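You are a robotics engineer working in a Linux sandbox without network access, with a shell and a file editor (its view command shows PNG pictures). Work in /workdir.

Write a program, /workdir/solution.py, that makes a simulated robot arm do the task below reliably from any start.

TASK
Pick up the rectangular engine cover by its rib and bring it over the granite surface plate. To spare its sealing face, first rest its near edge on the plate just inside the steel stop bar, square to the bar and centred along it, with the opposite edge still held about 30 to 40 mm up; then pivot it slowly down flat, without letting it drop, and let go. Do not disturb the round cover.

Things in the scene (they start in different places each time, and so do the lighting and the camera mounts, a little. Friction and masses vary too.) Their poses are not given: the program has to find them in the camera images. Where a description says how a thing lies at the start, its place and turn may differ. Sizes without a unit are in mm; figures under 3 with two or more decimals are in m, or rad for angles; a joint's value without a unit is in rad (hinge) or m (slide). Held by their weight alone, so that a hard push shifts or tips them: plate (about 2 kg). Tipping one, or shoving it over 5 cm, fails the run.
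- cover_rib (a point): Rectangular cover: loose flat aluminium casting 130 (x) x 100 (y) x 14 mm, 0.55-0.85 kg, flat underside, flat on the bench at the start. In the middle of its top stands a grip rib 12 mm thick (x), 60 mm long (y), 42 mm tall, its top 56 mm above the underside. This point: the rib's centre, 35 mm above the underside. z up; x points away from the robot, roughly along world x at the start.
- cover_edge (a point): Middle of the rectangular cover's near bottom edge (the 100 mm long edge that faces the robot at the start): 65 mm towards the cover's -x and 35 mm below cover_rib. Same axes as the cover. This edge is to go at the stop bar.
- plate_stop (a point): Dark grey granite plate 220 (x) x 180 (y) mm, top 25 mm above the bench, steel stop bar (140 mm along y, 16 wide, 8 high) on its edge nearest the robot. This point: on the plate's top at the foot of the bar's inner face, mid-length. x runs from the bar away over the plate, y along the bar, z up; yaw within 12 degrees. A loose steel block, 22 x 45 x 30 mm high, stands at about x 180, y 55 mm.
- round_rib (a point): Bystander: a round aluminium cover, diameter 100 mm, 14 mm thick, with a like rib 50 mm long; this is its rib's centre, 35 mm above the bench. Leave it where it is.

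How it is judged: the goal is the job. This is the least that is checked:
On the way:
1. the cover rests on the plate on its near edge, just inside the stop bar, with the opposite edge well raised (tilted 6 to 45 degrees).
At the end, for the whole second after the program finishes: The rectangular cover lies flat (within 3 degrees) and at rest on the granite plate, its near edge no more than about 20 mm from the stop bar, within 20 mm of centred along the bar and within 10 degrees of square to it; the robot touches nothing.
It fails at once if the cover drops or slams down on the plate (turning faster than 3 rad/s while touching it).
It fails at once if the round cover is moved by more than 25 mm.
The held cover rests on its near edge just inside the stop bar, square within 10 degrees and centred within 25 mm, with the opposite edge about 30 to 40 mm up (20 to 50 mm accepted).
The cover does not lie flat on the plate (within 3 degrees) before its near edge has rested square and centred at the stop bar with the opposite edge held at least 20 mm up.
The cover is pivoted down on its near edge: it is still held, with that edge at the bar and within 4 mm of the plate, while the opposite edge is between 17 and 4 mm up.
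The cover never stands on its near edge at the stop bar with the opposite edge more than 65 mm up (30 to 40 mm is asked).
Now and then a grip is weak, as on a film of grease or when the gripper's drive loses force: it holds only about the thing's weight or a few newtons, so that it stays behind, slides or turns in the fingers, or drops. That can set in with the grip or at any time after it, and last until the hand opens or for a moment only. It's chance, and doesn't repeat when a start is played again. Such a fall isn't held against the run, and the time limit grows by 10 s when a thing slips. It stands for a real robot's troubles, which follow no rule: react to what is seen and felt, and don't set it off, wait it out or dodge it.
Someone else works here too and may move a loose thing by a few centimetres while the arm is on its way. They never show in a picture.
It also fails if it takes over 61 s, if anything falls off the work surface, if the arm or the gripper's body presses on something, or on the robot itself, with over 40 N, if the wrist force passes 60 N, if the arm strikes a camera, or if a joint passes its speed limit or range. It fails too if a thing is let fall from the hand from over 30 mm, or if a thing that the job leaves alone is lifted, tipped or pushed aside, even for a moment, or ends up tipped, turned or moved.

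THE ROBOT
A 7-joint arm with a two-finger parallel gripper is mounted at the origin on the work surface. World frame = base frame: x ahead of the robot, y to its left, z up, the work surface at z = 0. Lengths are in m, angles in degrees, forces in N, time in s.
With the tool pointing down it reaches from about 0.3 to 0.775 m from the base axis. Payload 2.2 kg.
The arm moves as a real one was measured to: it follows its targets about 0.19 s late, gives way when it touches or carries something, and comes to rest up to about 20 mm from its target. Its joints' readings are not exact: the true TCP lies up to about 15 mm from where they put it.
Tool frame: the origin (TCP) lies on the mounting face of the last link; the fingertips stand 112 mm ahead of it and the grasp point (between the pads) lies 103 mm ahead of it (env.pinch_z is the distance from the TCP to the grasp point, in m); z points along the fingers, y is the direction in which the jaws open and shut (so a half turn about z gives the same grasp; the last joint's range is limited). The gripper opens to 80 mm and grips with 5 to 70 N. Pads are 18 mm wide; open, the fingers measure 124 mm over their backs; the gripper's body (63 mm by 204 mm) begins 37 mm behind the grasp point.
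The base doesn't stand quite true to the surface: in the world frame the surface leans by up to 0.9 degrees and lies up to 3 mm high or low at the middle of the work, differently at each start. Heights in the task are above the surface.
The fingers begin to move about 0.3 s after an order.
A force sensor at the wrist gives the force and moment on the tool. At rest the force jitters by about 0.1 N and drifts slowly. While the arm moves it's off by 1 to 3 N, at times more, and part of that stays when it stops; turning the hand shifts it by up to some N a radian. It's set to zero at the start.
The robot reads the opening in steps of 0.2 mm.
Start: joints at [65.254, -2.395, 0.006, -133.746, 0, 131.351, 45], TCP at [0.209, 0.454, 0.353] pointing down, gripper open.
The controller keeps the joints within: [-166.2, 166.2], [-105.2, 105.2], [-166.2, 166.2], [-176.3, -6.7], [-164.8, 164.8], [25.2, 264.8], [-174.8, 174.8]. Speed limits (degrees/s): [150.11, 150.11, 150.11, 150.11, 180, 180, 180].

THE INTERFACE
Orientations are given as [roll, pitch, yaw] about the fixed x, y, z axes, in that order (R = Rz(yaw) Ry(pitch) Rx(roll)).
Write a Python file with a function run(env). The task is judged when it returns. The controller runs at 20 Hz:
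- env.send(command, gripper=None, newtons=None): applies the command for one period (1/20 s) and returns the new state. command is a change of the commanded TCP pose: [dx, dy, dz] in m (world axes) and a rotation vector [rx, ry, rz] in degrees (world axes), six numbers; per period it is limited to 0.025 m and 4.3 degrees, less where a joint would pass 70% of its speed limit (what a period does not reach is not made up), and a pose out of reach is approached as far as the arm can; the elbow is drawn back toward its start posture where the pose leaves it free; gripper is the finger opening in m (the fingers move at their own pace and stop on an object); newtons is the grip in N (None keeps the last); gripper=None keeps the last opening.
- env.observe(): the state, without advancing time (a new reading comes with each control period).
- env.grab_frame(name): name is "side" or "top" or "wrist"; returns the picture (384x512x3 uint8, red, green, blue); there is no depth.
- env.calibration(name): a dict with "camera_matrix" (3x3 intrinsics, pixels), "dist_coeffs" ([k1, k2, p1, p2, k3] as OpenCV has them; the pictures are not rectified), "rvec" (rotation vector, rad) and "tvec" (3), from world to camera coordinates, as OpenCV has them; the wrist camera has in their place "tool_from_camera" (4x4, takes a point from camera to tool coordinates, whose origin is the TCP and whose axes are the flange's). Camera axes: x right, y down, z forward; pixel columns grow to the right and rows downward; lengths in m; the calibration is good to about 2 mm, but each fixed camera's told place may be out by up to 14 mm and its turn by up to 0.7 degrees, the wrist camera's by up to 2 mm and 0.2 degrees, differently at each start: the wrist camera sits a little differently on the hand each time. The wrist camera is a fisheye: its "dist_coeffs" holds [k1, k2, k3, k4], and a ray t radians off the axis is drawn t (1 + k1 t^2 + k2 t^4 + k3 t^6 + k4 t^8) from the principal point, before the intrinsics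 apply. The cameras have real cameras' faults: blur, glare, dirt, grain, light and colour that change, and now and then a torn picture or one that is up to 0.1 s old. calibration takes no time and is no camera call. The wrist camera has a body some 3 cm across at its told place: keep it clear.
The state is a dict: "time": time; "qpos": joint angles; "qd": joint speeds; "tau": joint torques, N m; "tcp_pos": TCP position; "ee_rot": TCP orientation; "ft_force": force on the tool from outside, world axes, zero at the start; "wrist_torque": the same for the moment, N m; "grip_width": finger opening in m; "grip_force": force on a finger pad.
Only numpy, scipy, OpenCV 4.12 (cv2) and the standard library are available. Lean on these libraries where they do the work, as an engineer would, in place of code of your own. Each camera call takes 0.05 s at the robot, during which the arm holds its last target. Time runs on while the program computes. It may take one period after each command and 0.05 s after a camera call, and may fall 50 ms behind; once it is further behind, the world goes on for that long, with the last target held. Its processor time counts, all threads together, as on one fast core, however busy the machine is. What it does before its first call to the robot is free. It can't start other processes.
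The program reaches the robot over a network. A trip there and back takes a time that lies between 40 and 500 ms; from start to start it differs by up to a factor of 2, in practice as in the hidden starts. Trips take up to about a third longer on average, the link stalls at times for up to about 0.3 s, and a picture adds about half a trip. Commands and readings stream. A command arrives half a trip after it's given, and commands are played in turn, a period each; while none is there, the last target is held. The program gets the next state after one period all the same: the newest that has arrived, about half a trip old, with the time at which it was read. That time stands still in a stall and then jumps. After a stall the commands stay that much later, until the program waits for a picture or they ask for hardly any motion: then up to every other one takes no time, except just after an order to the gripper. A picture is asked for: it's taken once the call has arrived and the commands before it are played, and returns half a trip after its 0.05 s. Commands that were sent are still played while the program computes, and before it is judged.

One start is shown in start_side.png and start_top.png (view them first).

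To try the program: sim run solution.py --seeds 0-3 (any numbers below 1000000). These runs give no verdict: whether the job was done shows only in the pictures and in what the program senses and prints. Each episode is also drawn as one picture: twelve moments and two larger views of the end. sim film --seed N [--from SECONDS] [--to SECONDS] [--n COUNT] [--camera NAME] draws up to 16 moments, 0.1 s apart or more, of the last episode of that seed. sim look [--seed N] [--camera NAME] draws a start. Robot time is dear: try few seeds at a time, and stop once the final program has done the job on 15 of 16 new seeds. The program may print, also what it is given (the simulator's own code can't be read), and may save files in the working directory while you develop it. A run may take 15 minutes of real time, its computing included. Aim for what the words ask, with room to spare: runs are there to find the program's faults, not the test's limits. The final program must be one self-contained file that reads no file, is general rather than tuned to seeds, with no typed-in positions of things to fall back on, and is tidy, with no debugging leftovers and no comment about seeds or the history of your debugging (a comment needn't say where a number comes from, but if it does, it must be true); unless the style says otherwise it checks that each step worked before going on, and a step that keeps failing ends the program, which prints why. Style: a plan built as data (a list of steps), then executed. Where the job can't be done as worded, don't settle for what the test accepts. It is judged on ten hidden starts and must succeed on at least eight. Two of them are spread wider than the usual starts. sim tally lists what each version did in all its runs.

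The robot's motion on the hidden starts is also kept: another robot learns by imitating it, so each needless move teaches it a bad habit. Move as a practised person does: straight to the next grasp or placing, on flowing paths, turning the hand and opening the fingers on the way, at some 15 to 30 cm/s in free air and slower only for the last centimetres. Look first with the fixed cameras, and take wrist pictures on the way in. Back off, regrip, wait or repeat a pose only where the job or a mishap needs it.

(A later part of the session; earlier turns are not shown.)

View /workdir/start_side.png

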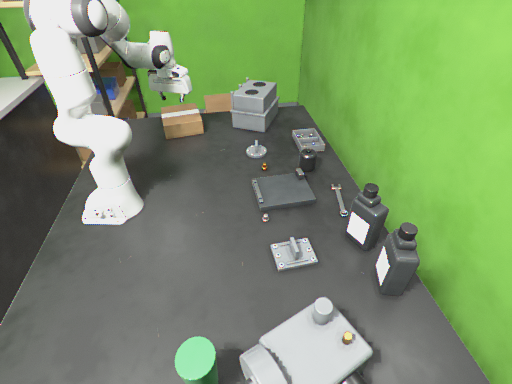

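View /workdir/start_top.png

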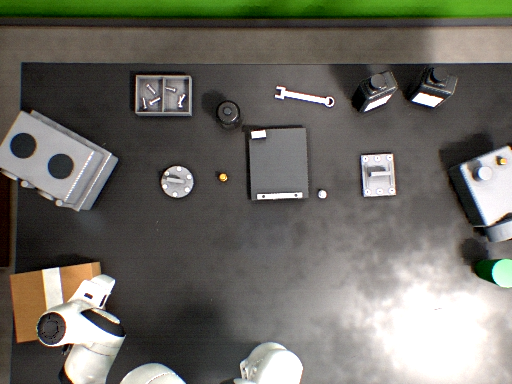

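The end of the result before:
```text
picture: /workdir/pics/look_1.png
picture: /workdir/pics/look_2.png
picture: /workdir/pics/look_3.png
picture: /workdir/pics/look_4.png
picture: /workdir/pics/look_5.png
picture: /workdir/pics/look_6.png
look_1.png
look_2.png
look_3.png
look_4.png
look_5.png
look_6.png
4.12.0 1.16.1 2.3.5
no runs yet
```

```bash
cd /workdir; python3 -c "
import cv2,numpy as np
im=[cv2.imread(f'pics/look_{i}.png') for i in range(1,7)]
print([i.shape for i in im])
im=[cv2.resize(i,(768,576)) for i in im]
cv2.imwrite('m.png',np.vstack([np.hstack(im[0:2]),np.hstack(im[2:4]),np.hstack(im[4:6])]))"
```

View /workdir/m.png

```text
[(384, 512, 3), (384, 512, 3), (384, 512, 3), (384, 512, 3), (384, 512, 3), (384, 512, 3)]
```

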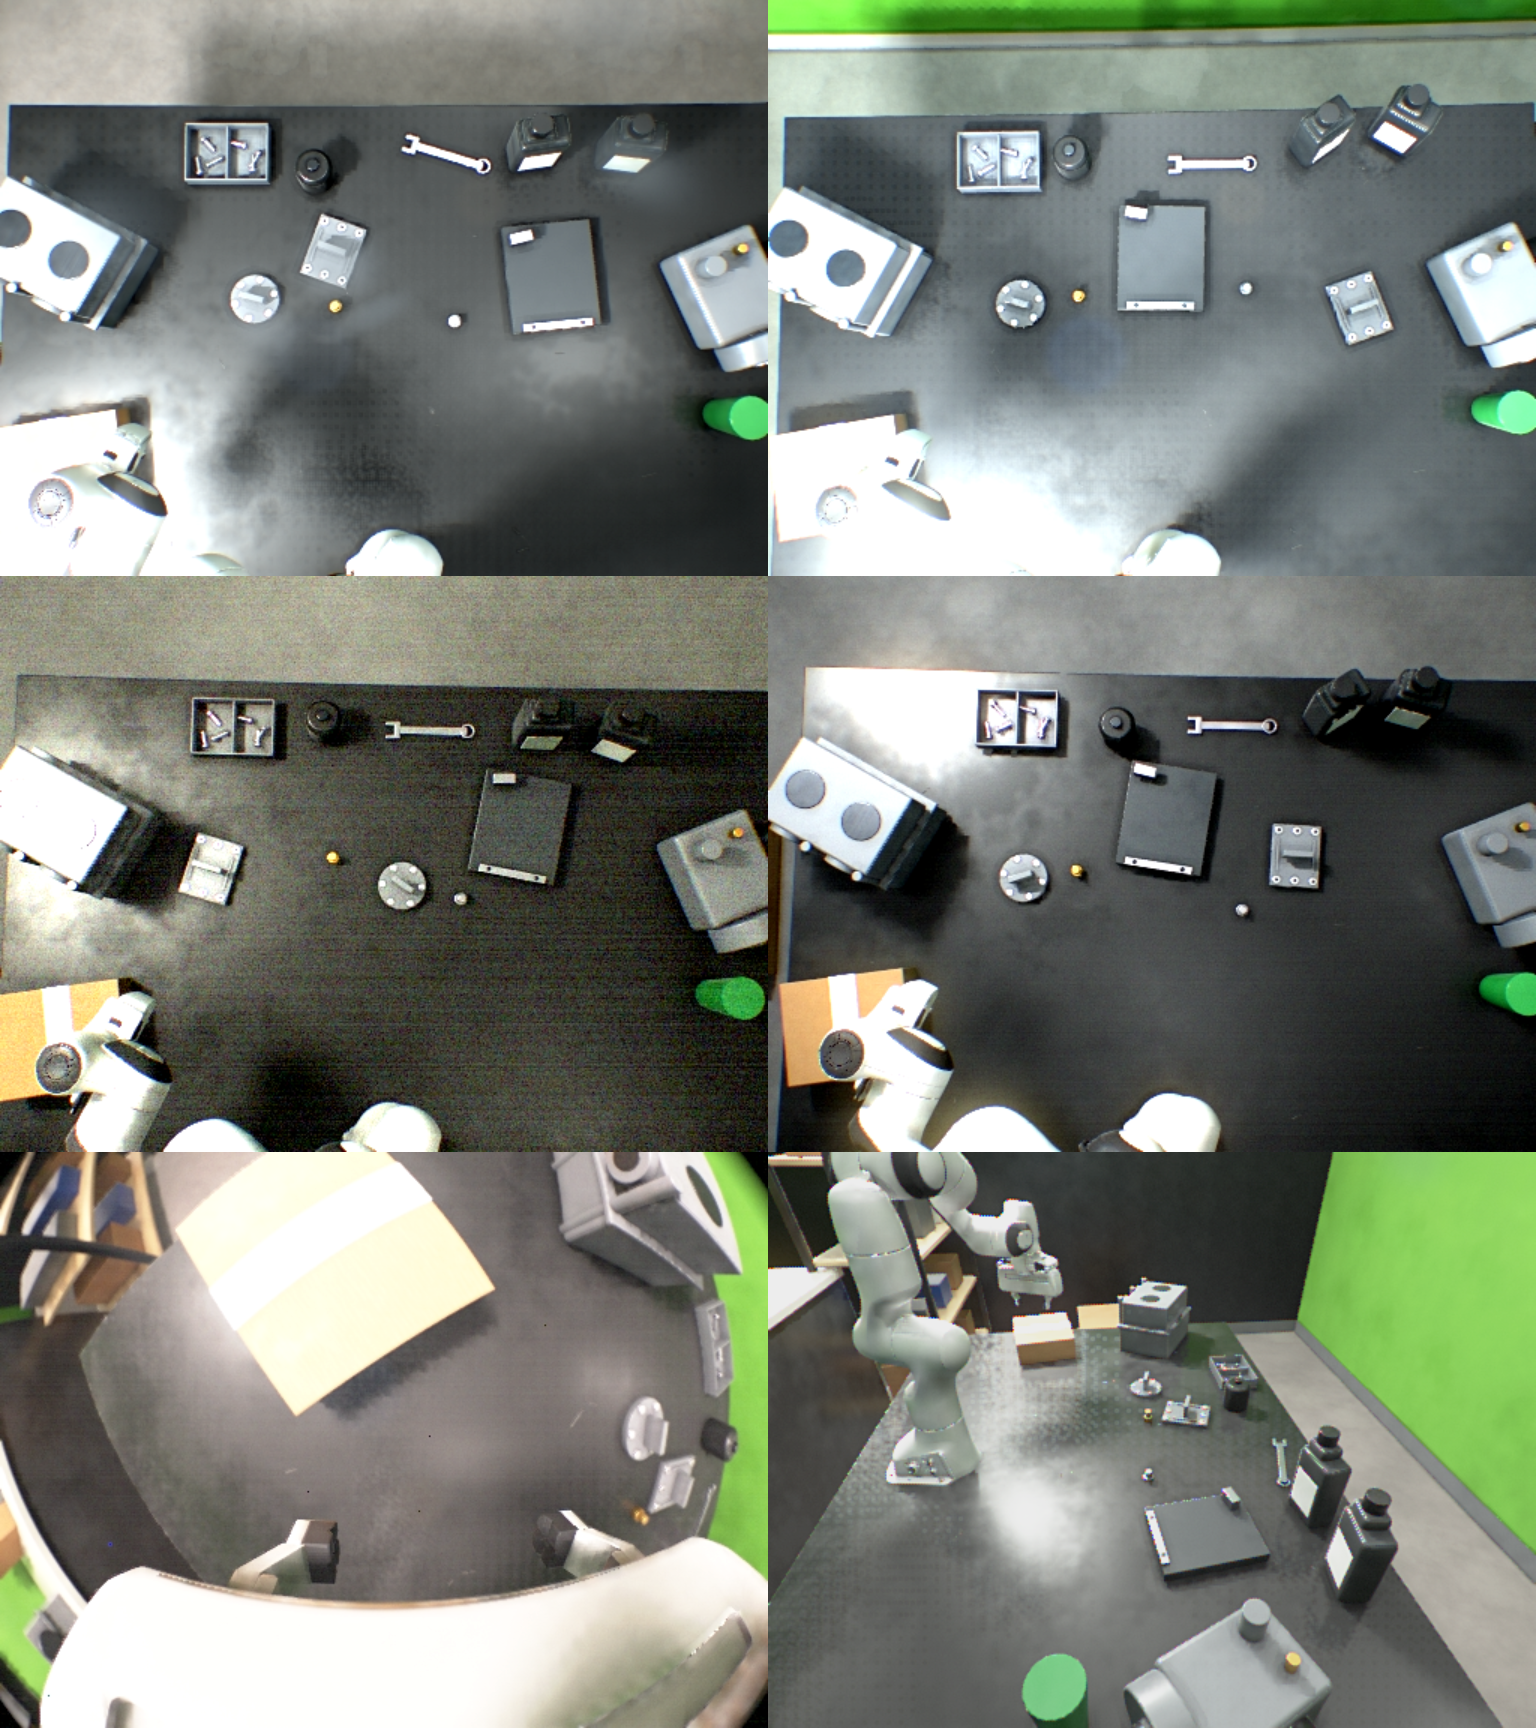

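```bash
cd /workdir; mkdir -p data; cat > probe0.py <<'E'
import numpy as np, pickle, time, os
def run(env):
    np.set_printoptions(precision=4,suppress=True)
    s=env.observe(); print(s, env.pinch_z, [a for a in dir(env) if not a.startswith('_')])
    d={'state':s}
    for n in ('top','side','wrist'):
        d['cal_'+n]=env.calibration(n); print(n,d['cal_'+n])
    for n in ('top','side','wrist','top'):
        d.setdefault(n,[]).append(env.grab_frame(n)); print(n,env.observe()['time'])
    k=len([f for f in os.listdir('data') if f.startswith('p0')])
    pickle.dump(d,open(f'data/p0_{int(abs(d["cal_top"]["tvec"][0])*1e7)}.pkl','wb'))
E
time sim run probe0.py --seeds 0-1; ls data pics
```

```text
seed 0: ran (2.17 s)
  peaks (forces smoothed over 0.04 s; joint_speed as a share of its limit): {'wrist_N': 0.03, 'joint_speed': 0.0}
  printed:
    {'time': 0.0, 'qpos': array([  65.2539,   -2.251 ,    0.0063, -133.76  ,   -0.    ,  131.3583,
             45.0007]), 'qd': array([-0.0983, -0.064 , -0.078 , -0.0188,  0.0448,  0.1686,  0.0225]), 'tau': array([ -0.1118, -27.4003,  -0.1351,  20.8469,   0.4638,   2.3428,
            -0.0101]), 'tcp_pos': array([0.2092, 0.4541, 0.3521]), 'ee_rot': array([179.9997,   0.1507,  65.2595]), 'ft_force': array([0., 0., 0.]), 'wrist_torque': array([-0.0015, -0.001 , -0.0023]), 'grip_force': 0.0, 'grip_width': 0.080444} 0.1034 ['Unreachable', 'calibration', 'grab_frame', 'observe', 'pinch_z', 'send']
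    top {'camera_matrix': array([[529.76,   0.  , 269.66],
           [  0.  , 529.76, 205.58],
           [  0.  ,   0.  ,   1.  ]]), 'dist_coeffs': array([0.0486, 0.    , 0.    , 0.    , 0.    ]), 'rvec': array([ 2.1597, -2.1887,  0.0848]), 'tvec': array([-0.0171,  0.5226,  1.6092])}
    side {'camera_matrix': array([[292.944,   0.   , 257.092],
           [  0.   , 292.984, 187.996],
           [  0.   ,   0.   ,   1.   ]]), 'dist_coeffs': array([-0.033 ,  0.0374,  0.0003, -0.0001, -0.013 ]), 'rvec': array([ 2.2018, -0.1577,  0.0788]), 'tvec': array([-0.5131,  0.0729,  1.1291])}
    wrist {'camera_matrix': array([[197.6256,   0.    , 255.1352],
           [  0.    , 197.7024, 193.0424],
           [  0.    ,   0.    ,   1.    ]]), 'dist_coeffs': array([-0.0224,  0.0043, -0.0032,  0.0003]), 'tool_from_camera': array([[ 0.0006, -0.9515, -0.3077,  0.0659],
           [ 1.    ,  0.0007, -0.0002, -0.0228],
           [ 0.0004, -0.3077,  0.9515,  0.0199],
           [ 0.    ,  0.    ,  0.    ,  1.    ]])}
    top 0.15
    side 0.375
    wrist 0.5667
    top 0.8
seed 1: ran (2.06 s)
  peaks (forces smoothed over 0.04 s; joint_speed as a share of its limit): {'wrist_N': 0.04, 'joint_speed': 0.0}
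  printed:
    {'time': 0.0, 'qpos': array([  65.2542,   -2.2488,    0.0058, -133.7597,    0.0001,  131.3593,
             45.    ]), 'qd': array([-0.0847, -0.0271,  0.1091,  0.0911,  0.0654,  0.0713,  0.0511]), 'tau': array([ -0.3222, -27.0917,  -0.343 ,  21.0091,   0.4844,   2.3722,
            -0.0106]), 'tcp_pos': array([0.2092, 0.4541, 0.352 ]), 'ee_rot': array([179.9998,   0.1516,  65.26  ]), 'ft_force': array([0., 0., 0.]), 'wrist_torque': array([ 0.0022, -0.0051,  0.0015]), 'grip_force': 0.0, 'grip_width': 0.080444} 0.1034 ['Unreachable', 'calibration', 'grab_frame', 'observe', 'pinch_z', 'send']
    top {'camera_matrix': array([[529.76,   0.  , 269.66],
           [  0.  , 529.76, 205.58],
           [  0.  ,   0.  ,   1.  ]]), 'dist_coeffs': array([0.0486, 0.    , 0.    , 0.    , 0.    ]), 'rvec': array([ 2.1547, -2.1988,  0.0799]), 'tvec': array([0.0144, 0.5084, 1.6258])}
    side {'camera_matrix': array([[292.944,   0.   , 257.092],
           [  0.   , 292.984, 187.996],
           [  0.   ,   0.   ,   1.   ]]), 'dist_coeffs': array([-0.033 ,  0.0374,  0.0003, -0.0001, -0.013 ]), 'rvec': array([ 2.2248, -0.2069,  0.0494]), 'tvec': array([-0.5116,  0.0951,  1.1294])}
    wrist {'camera_matrix': array([[197.6256,   0.    , 255.1352],
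           [  0.    , 197.7024, 193.0424],
           [  0.    ,   0.    ,   1.    ]]), 'dist_coeffs': array([-0.0224,  0.0043, -0.0032,  0.0003]), 'tool_from_camera': array([[ 0.0006, -0.9515, -0.3077,  0.0659],
           [ 1.    ,  0.0007, -0.0002, -0.0228],
           [ 0.0004, -0.3077,  0.9515,  0.0199],
           [ 0.    ,  0.    ,  0.    ,  1.    ]])}
    top 0.1333
    side 0.325
    wrist 0.5333
    top 0.7083
2 run
data:
p0_143557.pkl
p0_170765.pkl

pics:
look_1.png
look_2.png
look_3.png
look_4.png
look_5.png
look_6.png

real	0m5.445s
user	0m0.059s
sys	0m0.006s
```

```bash
cd /workdir; sed -i 's/print(s, env.pinch_z.*$/pass/; s/; print(n,d.*$//; s/; print(n,env.*$//' probe0.py; sim run probe0.py --seeds 2-19 | tail -3; ls data; cat > v0.py <<'E'
import pickle,glob,cv2,numpy as np
def ortho(img,cal,z,x0=.25,x1=.9,y0=-.6,y1=.6,res=.002):
    xs=np.arange(x1,x0,-res); ys=np.arange(y1,y0,-res)
    X,Y=np.meshgrid(xs,ys,indexing='ij')
    P=np.stack([X,Y,np.full_like(X,z)],-1).reshape(-1,3)
    uv=cv2.projectPoints(P,cal['rvec'],cal['tvec'],cal['camera_matrix'],cal['dist_coeffs'])[0].reshape(*X.shape,2).astype('f4')
    return cv2.remap(img,uv[...,0],uv[...,1],cv2.INTER_CUBIC)
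ims=[]
for f in sorted(glob.glob('data/p0*')):
    d=pickle.load(open(f,'rb')); ims.append(ortho(d['top'][0],d['cal_top'],.014)[...,::-1])
    R=cv2.Rodrigues(d['cal_top']['rvec'])[0]; R2=cv2.Rodrigues(d['cal_side']['rvec'])[0];print(f,-R.T@d['cal_top']['tvec'],-R2.T@d['cal_side']['tvec'])
ims.append(ims[0]*0)
cv2.imwrite('m.png',np.vstack([np.hstack(ims[i:i+3]) for i in range(0,21,3)]))
E
python3 v0.py
```

View /workdir/m.png

```text
seed 19: ran (2.32 s)
  peaks (forces smoothed over 0.04 s; joint_speed as a share of its limit): {'wrist_N': 0.03, 'joint_speed': 0.0}
18 run
p0_104918.pkl
p0_10497.pkl
p0_128583.pkl
p0_143557.pkl
p0_14787.pkl
p0_169159.pkl
p0_170765.pkl
p0_190300.pkl
p0_197585.pkl
p0_22035.pkl
p0_25408.pkl
p0_279175.pkl
p0_280312.pkl
p0_327407.pkl
p0_414129.pkl
p0_477273.pkl
p0_48009.pkl
p0_52930.pkl
p0_55212.pkl
p0_57947.pkl
data/p0_104918.pkl [ 0.36994783 -0.01986177  1.64897656] [ 0.36366059 -0.92375615  0.74632422]
data/p0_10497.pkl [ 0.35239063 -0.01052168  1.67009651] [ 0.39005639 -0.92244407  0.78593513]
data/p0_128583.pkl [0.35861279 0.00904921 1.65344518] [ 0.35760775 -0.89433817  0.77842064]
data/p0_143557.pkl [ 0.37601773 -0.0064675   1.66149048] [ 0.39414386 -0.9093472   0.75103212]
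data/p0_14787.pkl [0.39179923 0.00226562 1.66893061] [ 0.40428752 -0.90031318  0.75867399]
data/p0_169159.pkl [ 0.3829764  -0.02611288  1.65752056] [ 0.37918257 -0.92742532  0.75339586]
data/p0_170765.pkl [ 0.38321349 -0.03518223  1.64771299] [ 0.38522344 -0.92957639  0.7286447 ]
data/p0_190300.pkl [ 0.33860453 -0.04153514  1.64595987] [ 0.35934384 -0.93244532  0.74812023]
data/p0_197585.pkl [ 0.36104081 -0.018221    1.66892072] [ 0.35348034 -0.89510511  0.72963409]
data/p0_22035.pkl [ 0.40830139 -0.01735041  1.67415876] [ 0.37826814 -0.92005995  0.76923436]
data/p0_25408.pkl [ 0.36686553 -0.02668533  1.66824954] [ 0.37721816 -0.91613831  0.75234348]
data/p0_279175.pkl [0.37802063 0.00549806 1.66045701] [ 0.36994651 -0.92199124  0.75674987]
data/p0_280312.pkl [ 0.36941064 -0.0121222   1.6732282 ] [ 0.38129294 -0.9090843   0.76189557]
data/p0_327407.pkl [ 0.41401107 -0.03444979  1.67424193] [ 0.40937826 -0.90214536  0.7754037 ]
data/p0_414129.pkl [ 0.41086127 -0.02693144  1.66140374] [ 0.38997158 -0.91735943  0.75449323]
data/p0_477273.pkl [ 0.39999488 -0.00372186  1.66275029] [ 0.40148167 -0.92526302  0.77923441]
data/p0_48009.pkl [ 0.36840802 -0.0229436   1.66964436] [ 0.40397228 -0.93304393  0.75368904]
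data/p0_52930.pkl [ 0.38746212 -0.01517672  1.65250092] [ 0.37271718 -0.93925898  0.73292375]
data/p0_55212.pkl [ 0.37272611 -0.01769996  1.66400589] [ 0.40686007 -0.93782929  0.77006568]
data/p0_57947.pkl [ 0.3617054  -0.03260003  1.65921478] [ 0.36127569 -0.91108337  0.76944139]
```

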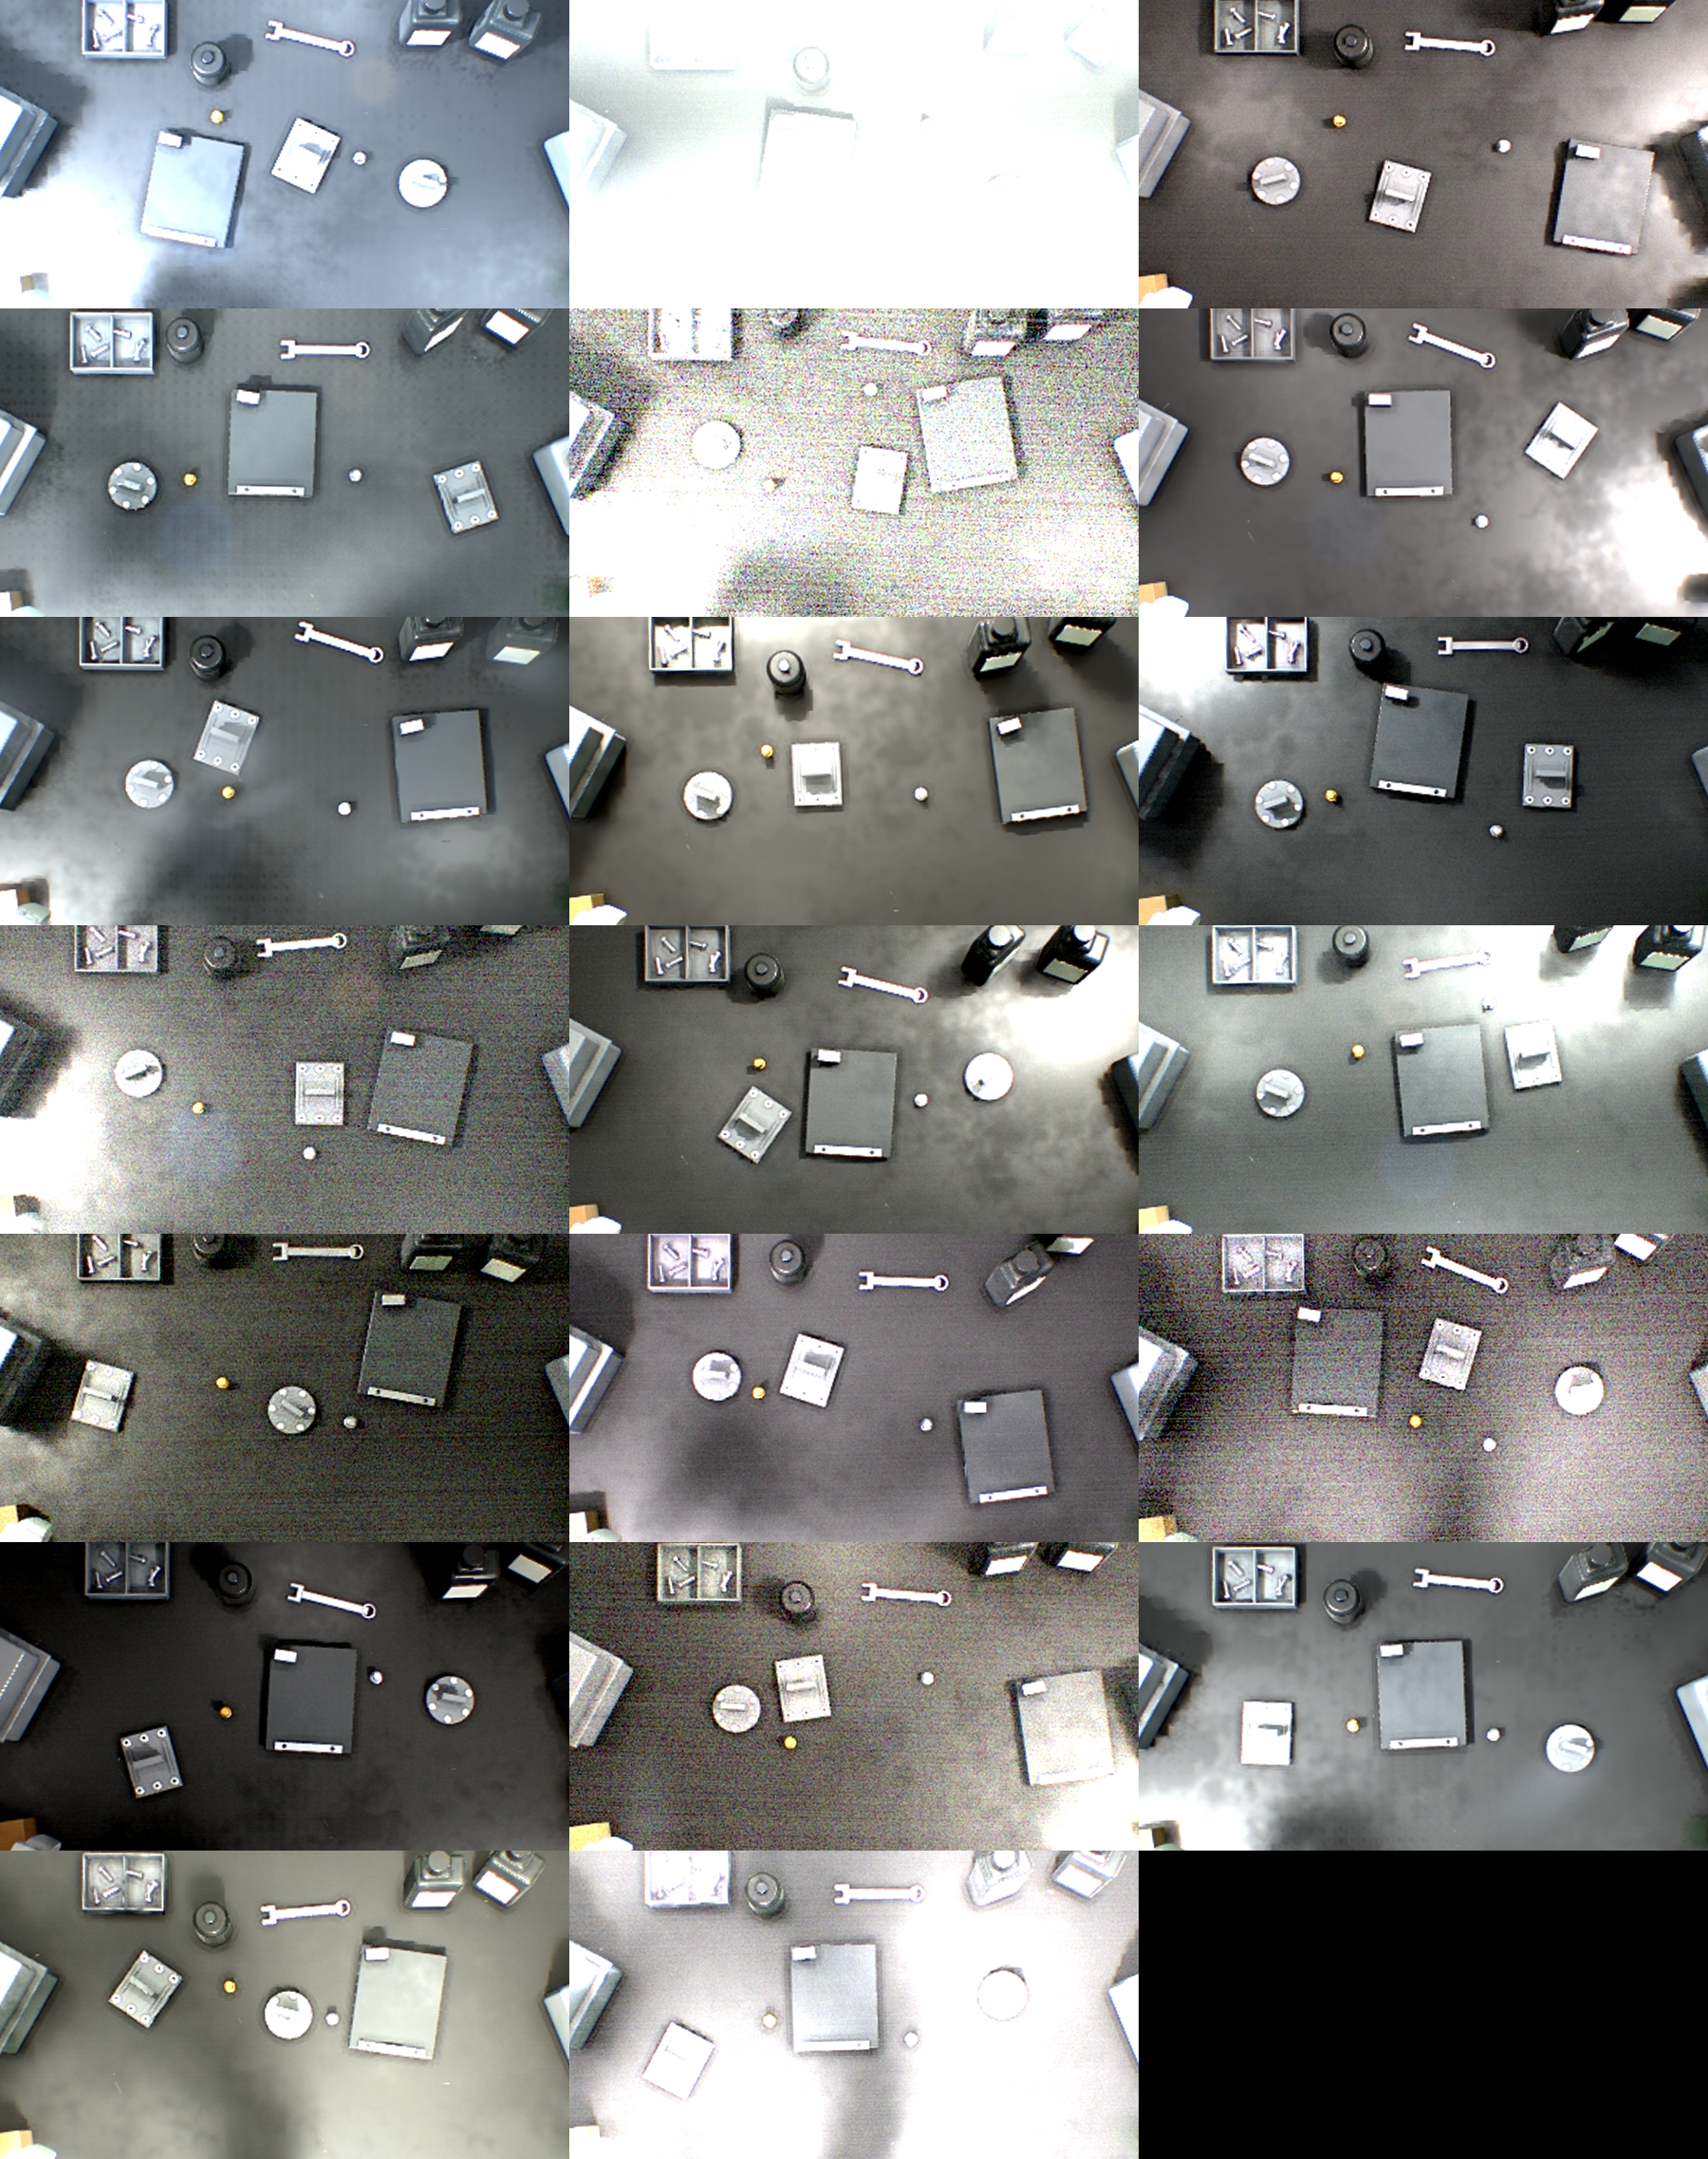

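```bash
cd /workdir; cat > v1.py <<'E'
import pickle,glob,cv2,numpy as np
ims=[];im2=[]
for f in sorted(glob.glob('data/p0*')):
    d=pickle.load(open(f,'rb')); ims.append(cv2.resize(d['side'][0][110:330,170:420,::-1],None,fx=1.7,fy=1.7,interpolation=cv2.INTER_CUBIC))
    print(f,d['top'][0].mean(),d['top'][1].mean(),d['side'][0].mean())
cv2.imwrite('m.png',np.vstack([np.hstack(ims[i:i+4]) for i in range(0,20,4)]))
r=[]
for k in ('10497','14787','57947'):
    d=pickle.load(open(f'data/p0_{k}.pkl','rb')); r.append(np.hstack([d['top'][0],d['top'][1],d['wrist'][0]])[...,::-1])
cv2.imwrite('m2.png',np.vstack(r))
E
python3 v1.py
```

View /workdir/m.png

View /workdir/m2.png

```text
data/p0_104918.pkl 184.73821851942273 184.73820326063367 144.59404839409723
data/p0_10497.pkl 252.5965287950304 252.88670010036893 138.40570068359375
data/p0_128583.pkl 139.8660888671875 140.0620354546441 105.42097812228732
data/p0_143557.pkl 143.55163065592447 143.56388346354166 144.66233656141492
data/p0_14787.pkl 213.71058824327258 213.14783223470053 106.55029296875
data/p0_169159.pkl 143.2009039984809 143.24595811631946 108.50586446126302
data/p0_170765.pkl 122.77575344509549 122.7743411593967 113.06620110405817
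data/p0_190300.pkl 145.95121086968317 146.41736518012152 140.20355902777777
data/p0_197585.pkl 98.13748338487413 97.89005872938368 101.05332438151042
data/p0_22035.pkl 143.85112847222223 143.65596177842883 96.69030422634549
data/p0_25408.pkl 122.6891852484809 122.84423489040799 110.05478922526042
data/p0_279175.pkl 161.10492112901477 163.51567586263022 71.48867967393663
data/p0_280312.pkl 98.13460964626736 98.54082743326823 106.4532487657335
data/p0_327407.pkl 142.06482611762152 142.26412455240884 113.16588507758246
data/p0_414129.pkl 136.36655849880643 136.06922573513455 61.34492662217882
data/p0_477273.pkl 48.9650149875217 47.363279554578995 98.69892883300781
data/p0_48009.pkl 149.1095665825738 149.78954230414496 104.03103637695312
data/p0_52930.pkl 147.21866692437067 149.47157626681857 85.34820217556424
data/p0_55212.pkl 163.69599066840277 156.06362575954861 108.10020955403645
data/p0_57947.pkl 218.76681179470486 218.8551957872179 156.91650899251303
```

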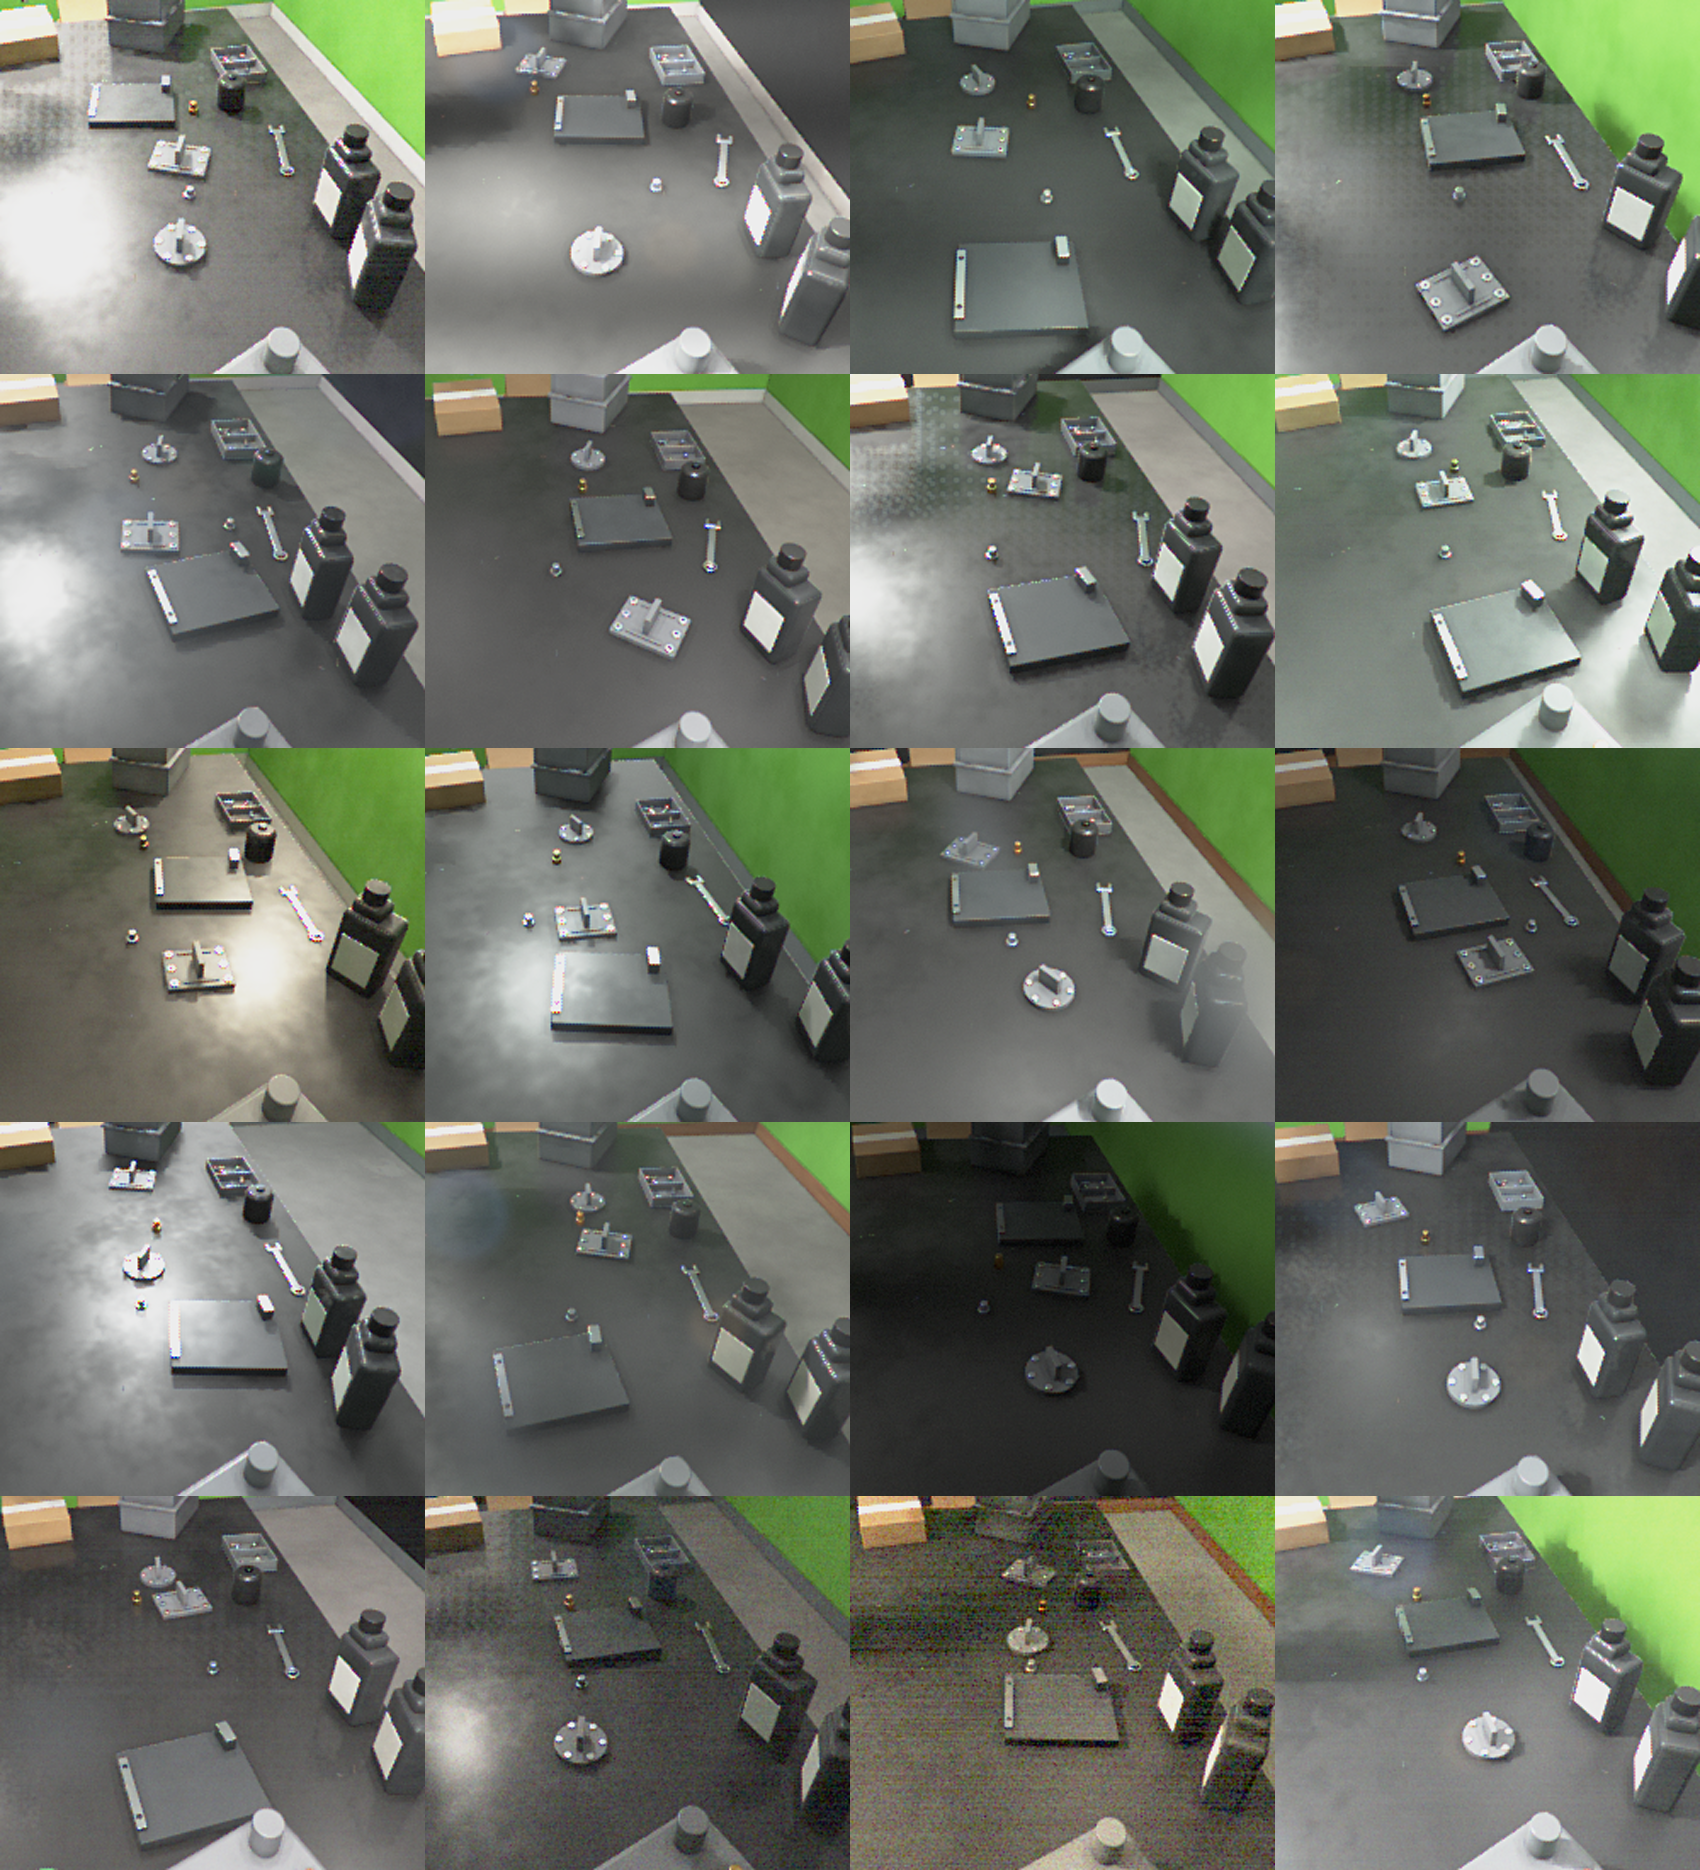

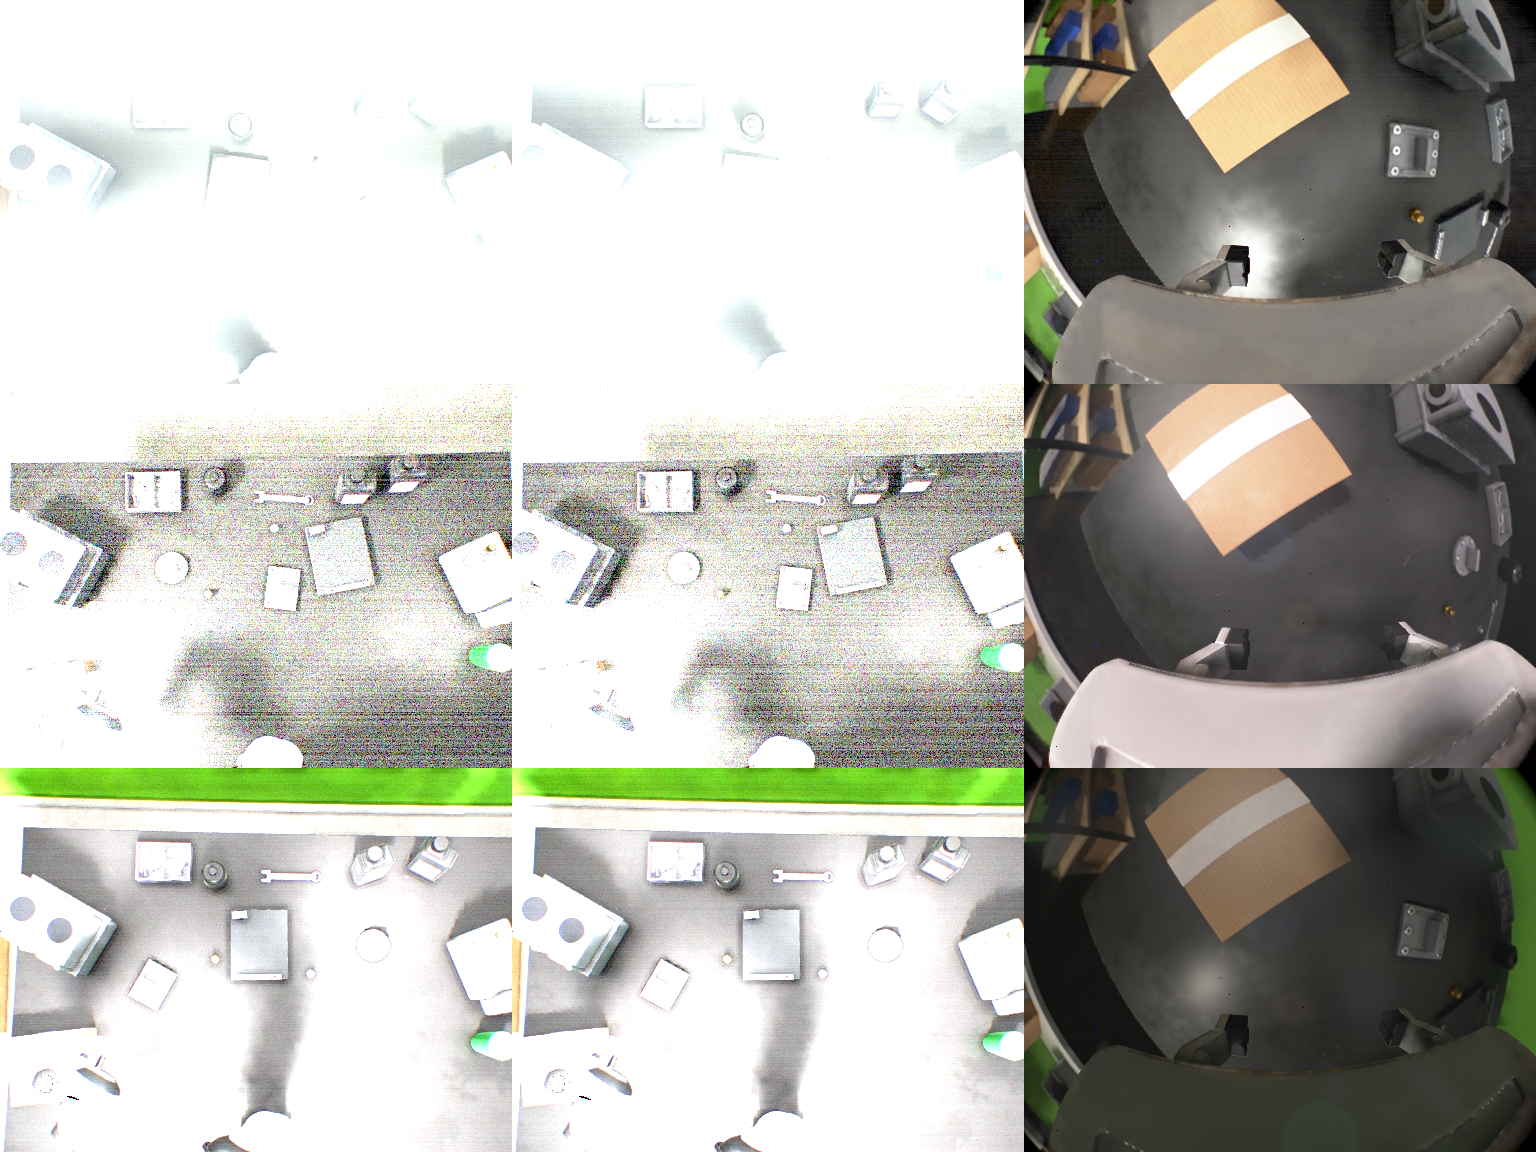

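```bash
cd /workdir; cat > vis0.py <<'E'
import numpy as np, cv2
from scipy.spatial.transform import Rotation as Rot
from scipy import ndimage
def pose(R=np.eye(3),p=(0,0,0)):
    T=np.eye(4);T[:3,:3]=R;T[:3,3]=p;return T
def rz(a): return Rot.from_euler('z',a,degrees=True).as_matrix()
class View:
    def __init__(s,img,cal,tool=None):
        s.img=img; s.K=np.asarray(cal['camera_matrix'],float); s.D=np.asarray(cal['dist_coeffs'],float)
        s.fish='tool_from_camera' in cal
        s.T=np.linalg.inv(tool@cal['tool_from_camera']) if s.fish else pose(cv2.Rodrigues(np.asarray(cal['rvec']))[0],cal['tvec'])
        s.gray=np.log(img.astype('f4').mean(2)+20)
    def project(s,P):
        Q=(P@s.T[:3,:3].T+s.T[:3,3]).reshape(-1,1,3)
        f=cv2.fisheye.projectPoints if s.fish else cv2.projectPoints
        return f(Q,np.zeros(3),np.zeros(3),s.K,s.D)[0].reshape(-1,2)
    def maps(s,origin,u,v,size):
        H=np.c_[s.T[:3,:3]@u,s.T[:3,:3]@v,s.T[:3,:3]@origin+s.T[:3,3]]
        f=cv2.fisheye.initUndistortRectifyMap if s.fish else cv2.initUndistortRectifyMap
        return f(s.K,s.D,np.linalg.inv(H),np.eye(3),size,cv2.CV_32FC1)
def rect(x0,x1,y0,y1,z,w,nx,ny):
    E=[]
    ys=np.linspace(y0,y1,ny+1); xs=np.linspace(x0,x1,nx+1)
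    for x in (x0,x1):
        for a,b in zip(ys[:-1],ys[1:]): E.append((z,0,x,(a+b)/2,b-a,w))
    for y in (y0,y1):
        for a,b in zip(xs[:-1],xs[1:]): E.append((z,1,(a+b)/2,y,b-a,w))
    return E
COVER=rect(-.065,.065,-.05,.05,.014,1,3,2)+rect(-.006,.006,-.03,.03,.056,.5,0,1)
PLATE=rect(-.016,.204,-.09,.09,.025,1,4,3)+rect(-.016,0,-.07,.07,.033,1,0,3)
def score(view,E,box,yaws,res):
    x0,x1,y0,y1=box
    c=np.array([(x0+x1)/2,(y0+y1)/2]); n=np.array([int((x1-x0)/res)+1,int((y1-y0)/res)+1])
    m=int(max(np.hypot(e[2],e[3])+e[4]/2 for e in E)/res)+3
    out=np.zeros((len(yaws),n[1],n[0]),'f4')
    for z in sorted({e[0] for e in E}):
        mx,my=view.maps(np.array([x0-m*res,y0-m*res,z]),np.array([res,0,0]),np.array([0,res,0]),(n[0]+2*m,n[1]+2*m))
        g=cv2.GaussianBlur(cv2.remap(view.gray,mx,my,cv2.INTER_LINEAR,borderMode=cv2.BORDER_REPLICATE),(0,0),.7)
        gx=cv2.Sobel(g,-1,1,0);gy=cv2.Sobel(g,-1,0,1)
        mag=np.sqrt(gx*gx+gy*gy); 
        nrm=1/(mag+cv2.blur(mag,(15,15))*.5+.04)
        gx*=nrm;gy*=nrm
        for k,a in enumerate(yaws):
            R=rz(a)[:2,:2]
            for ax in (0,1):
                ee=[e for e in E if e[0]==z and e[1]==ax]
                if not ee: continue
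                d=R[:,ax];t=R[:,1-ax]
                gn=gx*np.float32(d[0])+gy*np.float32(d[1]); gt=gx*np.float32(t[0])+gy*np.float32(t[1])
                r=np.sign(gn)*np.maximum(np.abs(gn)-np.abs(gt),0)
                L=ee[0][4]/res; h=int(L/2)+1
                i,j=np.meshgrid(np.arange(-h,h+1),np.arange(-h,h+1))
                K=(np.maximum(0,1-np.abs(i*d[0]+j*d[1]))*(np.abs(i*t[0]+j*t[1])<L/2)).astype('f4');K/=K.sum()
                r=np.abs(cv2.filter2D(r,-1,K))
                for e in ee:
                    o=np.round(R@e[2:4]/res).astype(int)+m
                    out[k]+=e[5]*r[o[1]:o[1]+n[1],o[0]:o[0]+n[0]]
    return out/sum(e[5] for e in E)
def peaks(S,box,yaws,res,k=2):
    S=S.copy();o=[]
    for _ in range(k):
        a,j,i=np.unravel_index(S.argmax(),S.shape); o.append((box[0]+i*res,box[2]+j*res,yaws[a],S[a,j,i]))
        r=int(.04/res);S[:,max(0,j-r):j+r,max(0,i-r):i+r]=0
    return np.array(o,float)
if __name__=='__main__':
    import glob,pickle,time
    np.set_printoptions(precision=3,suppress=True,linewidth=200)
    for f in sorted(glob.glob('data/p0*')):
        d=pickle.load(open(f,'rb'));t=time.process_time()
        print(f)
        for E,box,yaws in((COVER,(.33,.75,-.52,.52),np.arange(-48,49,4)),(PLATE,(.28,.62,-.52,.52),np.arange(-16,17,2))):
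            o=[]
            for n in('top','side'):
                S=score(View(d[n][0],d['cal_'+n]),E,box,yaws,.003);o.append(peaks(S,box,yaws,.003).ravel())
            print('  ',o[0],o[1])
        print(time.process_time()-t)
E
python3 vis0.py
```

```text
data/p0_104918.pkl
   [  0.573  -0.043 -24.      0.729   0.537   0.149  -8.      0.384] [  0.573  -0.037 -24.      0.556   0.534   0.176  -8.      0.4  ]
   [  0.409   0.212 -10.      0.642   0.361   0.218 -10.      0.339] [  0.4     0.224 -10.      0.537   0.394   0.176 -10.      0.361]
2.460547205
data/p0_10497.pkl
   [ 0.6    0.134 -8.     0.297  0.69   0.377  0.     0.242] [  0.438   0.404 -20.      0.444   0.612   0.077  -4.      0.361]
   [ 0.454  0.113 -8.     0.217  0.55   0.458 16.     0.194] [ 0.475  0.125 -8.     0.639  0.469  0.083 -8.     0.431]
2.3881094000000003
data/p0_128583.pkl
   [  0.489   0.05  -16.      0.74    0.549   0.032 -16.      0.376] [  0.471   0.044 -16.      0.616   0.519  -0.418  -8.      0.411]
   [  0.394  -0.361 -10.      0.568   0.385  -0.406  -8.      0.32 ] [ 0.382 -0.367 -8.     0.679  0.388 -0.328 -8.     0.362]
2.215007105999999
data/p0_143557.pkl
   [ 0.504 -0.382 20.     0.716  0.66  -0.013  0.     0.421] [ 0.516 -0.418 20.     0.649  0.672 -0.043  0.     0.425]
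   [ 0.523  0.029 -2.     0.699  0.523  0.083  0.     0.365] [ 0.535 -0.01  -4.     0.593  0.529 -0.052 -4.     0.403]
2.415559131
data/p0_14787.pkl
   [ 0.54  -0.052 -8.     0.567  0.6   -0.283  8.     0.346] [ 0.513 -0.055 -8.     0.6    0.666 -0.262  8.     0.392]
   [ 0.541 -0.247  8.     0.57   0.535 -0.208  8.     0.302] [ 0.52  -0.253 10.     0.607  0.526 -0.295 10.     0.401]
2.3854865430000007
data/p0_169159.pkl
   [  0.624  -0.292 -36.      0.696   0.66   -0.004   0.      0.416] [  0.615  -0.307 -32.      0.637   0.66   -0.007   4.      0.383]
   [ 0.52   0.032  0.     0.712  0.523 -0.01   2.     0.356] [ 0.514  0.017  0.     0.62   0.514 -0.025  0.     0.434]
2.4738015739999994
data/p0_170765.pkl
   [  0.645   0.125 -20.      0.755   0.636  -0.361   4.      0.391] [  0.63    0.122 -20.      0.599   0.627  -0.358   4.      0.382]
   [ 0.493 -0.331  4.     0.707  0.451 -0.334  4.     0.362] [ 0.481 -0.337  6.     0.582  0.484 -0.379  2.     0.388]
2.3750360479999983
data/p0_190300.pkl
   [0.57  0.08  0.    0.727 0.633 0.083 4.    0.4  ] [ 0.558  0.095  0.     0.633  0.54  -0.415  8.     0.39 ]
   [ 0.493 -0.397  8.     0.703  0.448 -0.403  8.     0.37 ] [ 0.484 -0.388  8.     0.653  0.442 -0.394  8.     0.413]
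2.476348881
data/p0_197585.pkl
   [ 0.567 -0.262  0.     0.748  0.633 -0.262  0.     0.42 ] [ 0.573 -0.256  0.     0.489  0.681 -0.019 -8.     0.41 ]
   [ 0.544  0.023 -8.     0.714  0.55   0.062 -8.     0.4  ] [ 0.547  0.02  -8.     0.605  0.541 -0.022 -8.     0.416]
2.391071445999998
data/p0_22035.pkl
   [ 0.546 -0.073  0.     0.761  0.603 -0.073  0.     0.403] [  0.525  -0.079   0.      0.579   0.579  -0.334 -12.      0.45 ]
   [  0.469  -0.262 -12.      0.619   0.478  -0.211 -10.      0.35 ] [  0.445  -0.271 -12.      0.545   0.439  -0.313 -10.      0.397]
2.5382690100000005
data/p0_25408.pkl
   [  0.483   0.209 -36.      0.716   0.57   -0.034  -4.      0.408] [  0.48    0.197 -32.      0.5     0.57   -0.04   -4.      0.391]
   [ 0.433  0.014 -4.     0.704  0.43  -0.028 -2.     0.362] [ 0.433 -0.001 -4.     0.629  0.43  -0.043 -2.     0.41 ]
2.4509911869999996
data/p0_279175.pkl
   [ 0.627 -0.232  8.     0.575  0.621 -0.07   4.     0.409] [ 0.624 -0.25   8.     0.632  0.531 -0.091  4.     0.364]
   [ 0.481 -0.046  6.     0.643  0.484 -0.091  6.     0.378] [ 0.478 -0.07   6.     0.632  0.481 -0.112  8.     0.393]
2.291475949999999
data/p0_280312.pkl
   [  0.561   0.386 -16.      0.701   0.492   0.407 -20.      0.395] [  0.555   0.401 -16.      0.518   0.696  -0.292  -8.      0.395]
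   [  0.565  -0.244 -10.      0.682   0.571  -0.205 -10.      0.37 ] [  0.562  -0.238 -10.      0.539   0.553  -0.286 -10.      0.413]
2.3218379709999972
data/p0_327407.pkl
   [  0.612   0.089 -16.      0.725   0.501  -0.352   8.      0.413] [  0.612   0.113 -20.      0.621   0.507  -0.334   8.      0.369]
   [ 0.358 -0.331  8.     0.655  0.364 -0.373  8.     0.341] [ 0.358 -0.316  8.     0.554  0.364 -0.358  6.     0.36 ]
2.4880753119999994
data/p0_414129.pkl
   [  0.648  -0.055 -16.      0.69    0.696  -0.07  -16.      0.375] [  0.657  -0.034 -16.      0.623   0.594   0.185  -4.      0.34 ]
   [ 0.535  0.188 -4.     0.59   0.535  0.227  0.     0.335] [ 0.55   0.215 -6.     0.539  0.544  0.167 -6.     0.354]
2.342573472000005
data/p0_477273.pkl
   [ 0.438  0.281 16.     0.766  0.384  0.266 16.     0.408] [ 0.432  0.263 16.     0.544  0.609 -0.097  0.     0.387]
   [ 0.475 -0.052 -2.     0.691  0.472 -0.094 -2.     0.354] [ 0.472 -0.061 -4.     0.644  0.469 -0.103 -2.     0.403]
2.495383960000005
data/p0_48009.pkl
   [0.591 0.107 8.    0.708 0.642 0.116 8.    0.399] [ 0.603  0.116  8.     0.565  0.486 -0.472  8.     0.368]
   [ 0.415 -0.454  8.     0.583  0.421 -0.499  8.     0.291] [ 0.43  -0.442  8.     0.62   0.436 -0.484  8.     0.37 ]
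2.374461361999998
data/p0_52930.pkl
   [ 0.498  0.332  0.     0.719  0.537 -0.037  0.     0.407] [ 0.504  0.32   0.     0.533  0.636 -0.034  0.     0.349]
   [0.484 0.002 2.    0.707 0.481 0.041 4.    0.347] [ 0.493 -0.013  2.     0.537  0.496 -0.064  2.     0.357]
2.29666512
data/p0_55212.pkl
   [  0.609   0.293 -36.      0.715   0.531  -0.268  -8.      0.367] [  0.609   0.293 -36.      0.353   0.648  -0.301  -8.      0.349]
   [ 0.487 -0.223 -8.     0.67   0.493 -0.184 -8.     0.345] [ 0.496 -0.229 -8.     0.579  0.499 -0.187 -6.     0.346]
2.293809467999999
data/p0_57947.pkl
   [  0.456   0.371 -28.      0.608   0.546   0.077   0.      0.381] [  0.447   0.392 -28.      0.483   0.642   0.032   4.      0.354]
   [ 0.496  0.038  2.     0.678  0.496 -0.004  0.     0.354] [0.493 0.056 2.    0.479 0.493 0.011 0.    0.34 ]
2.423795208999998
```

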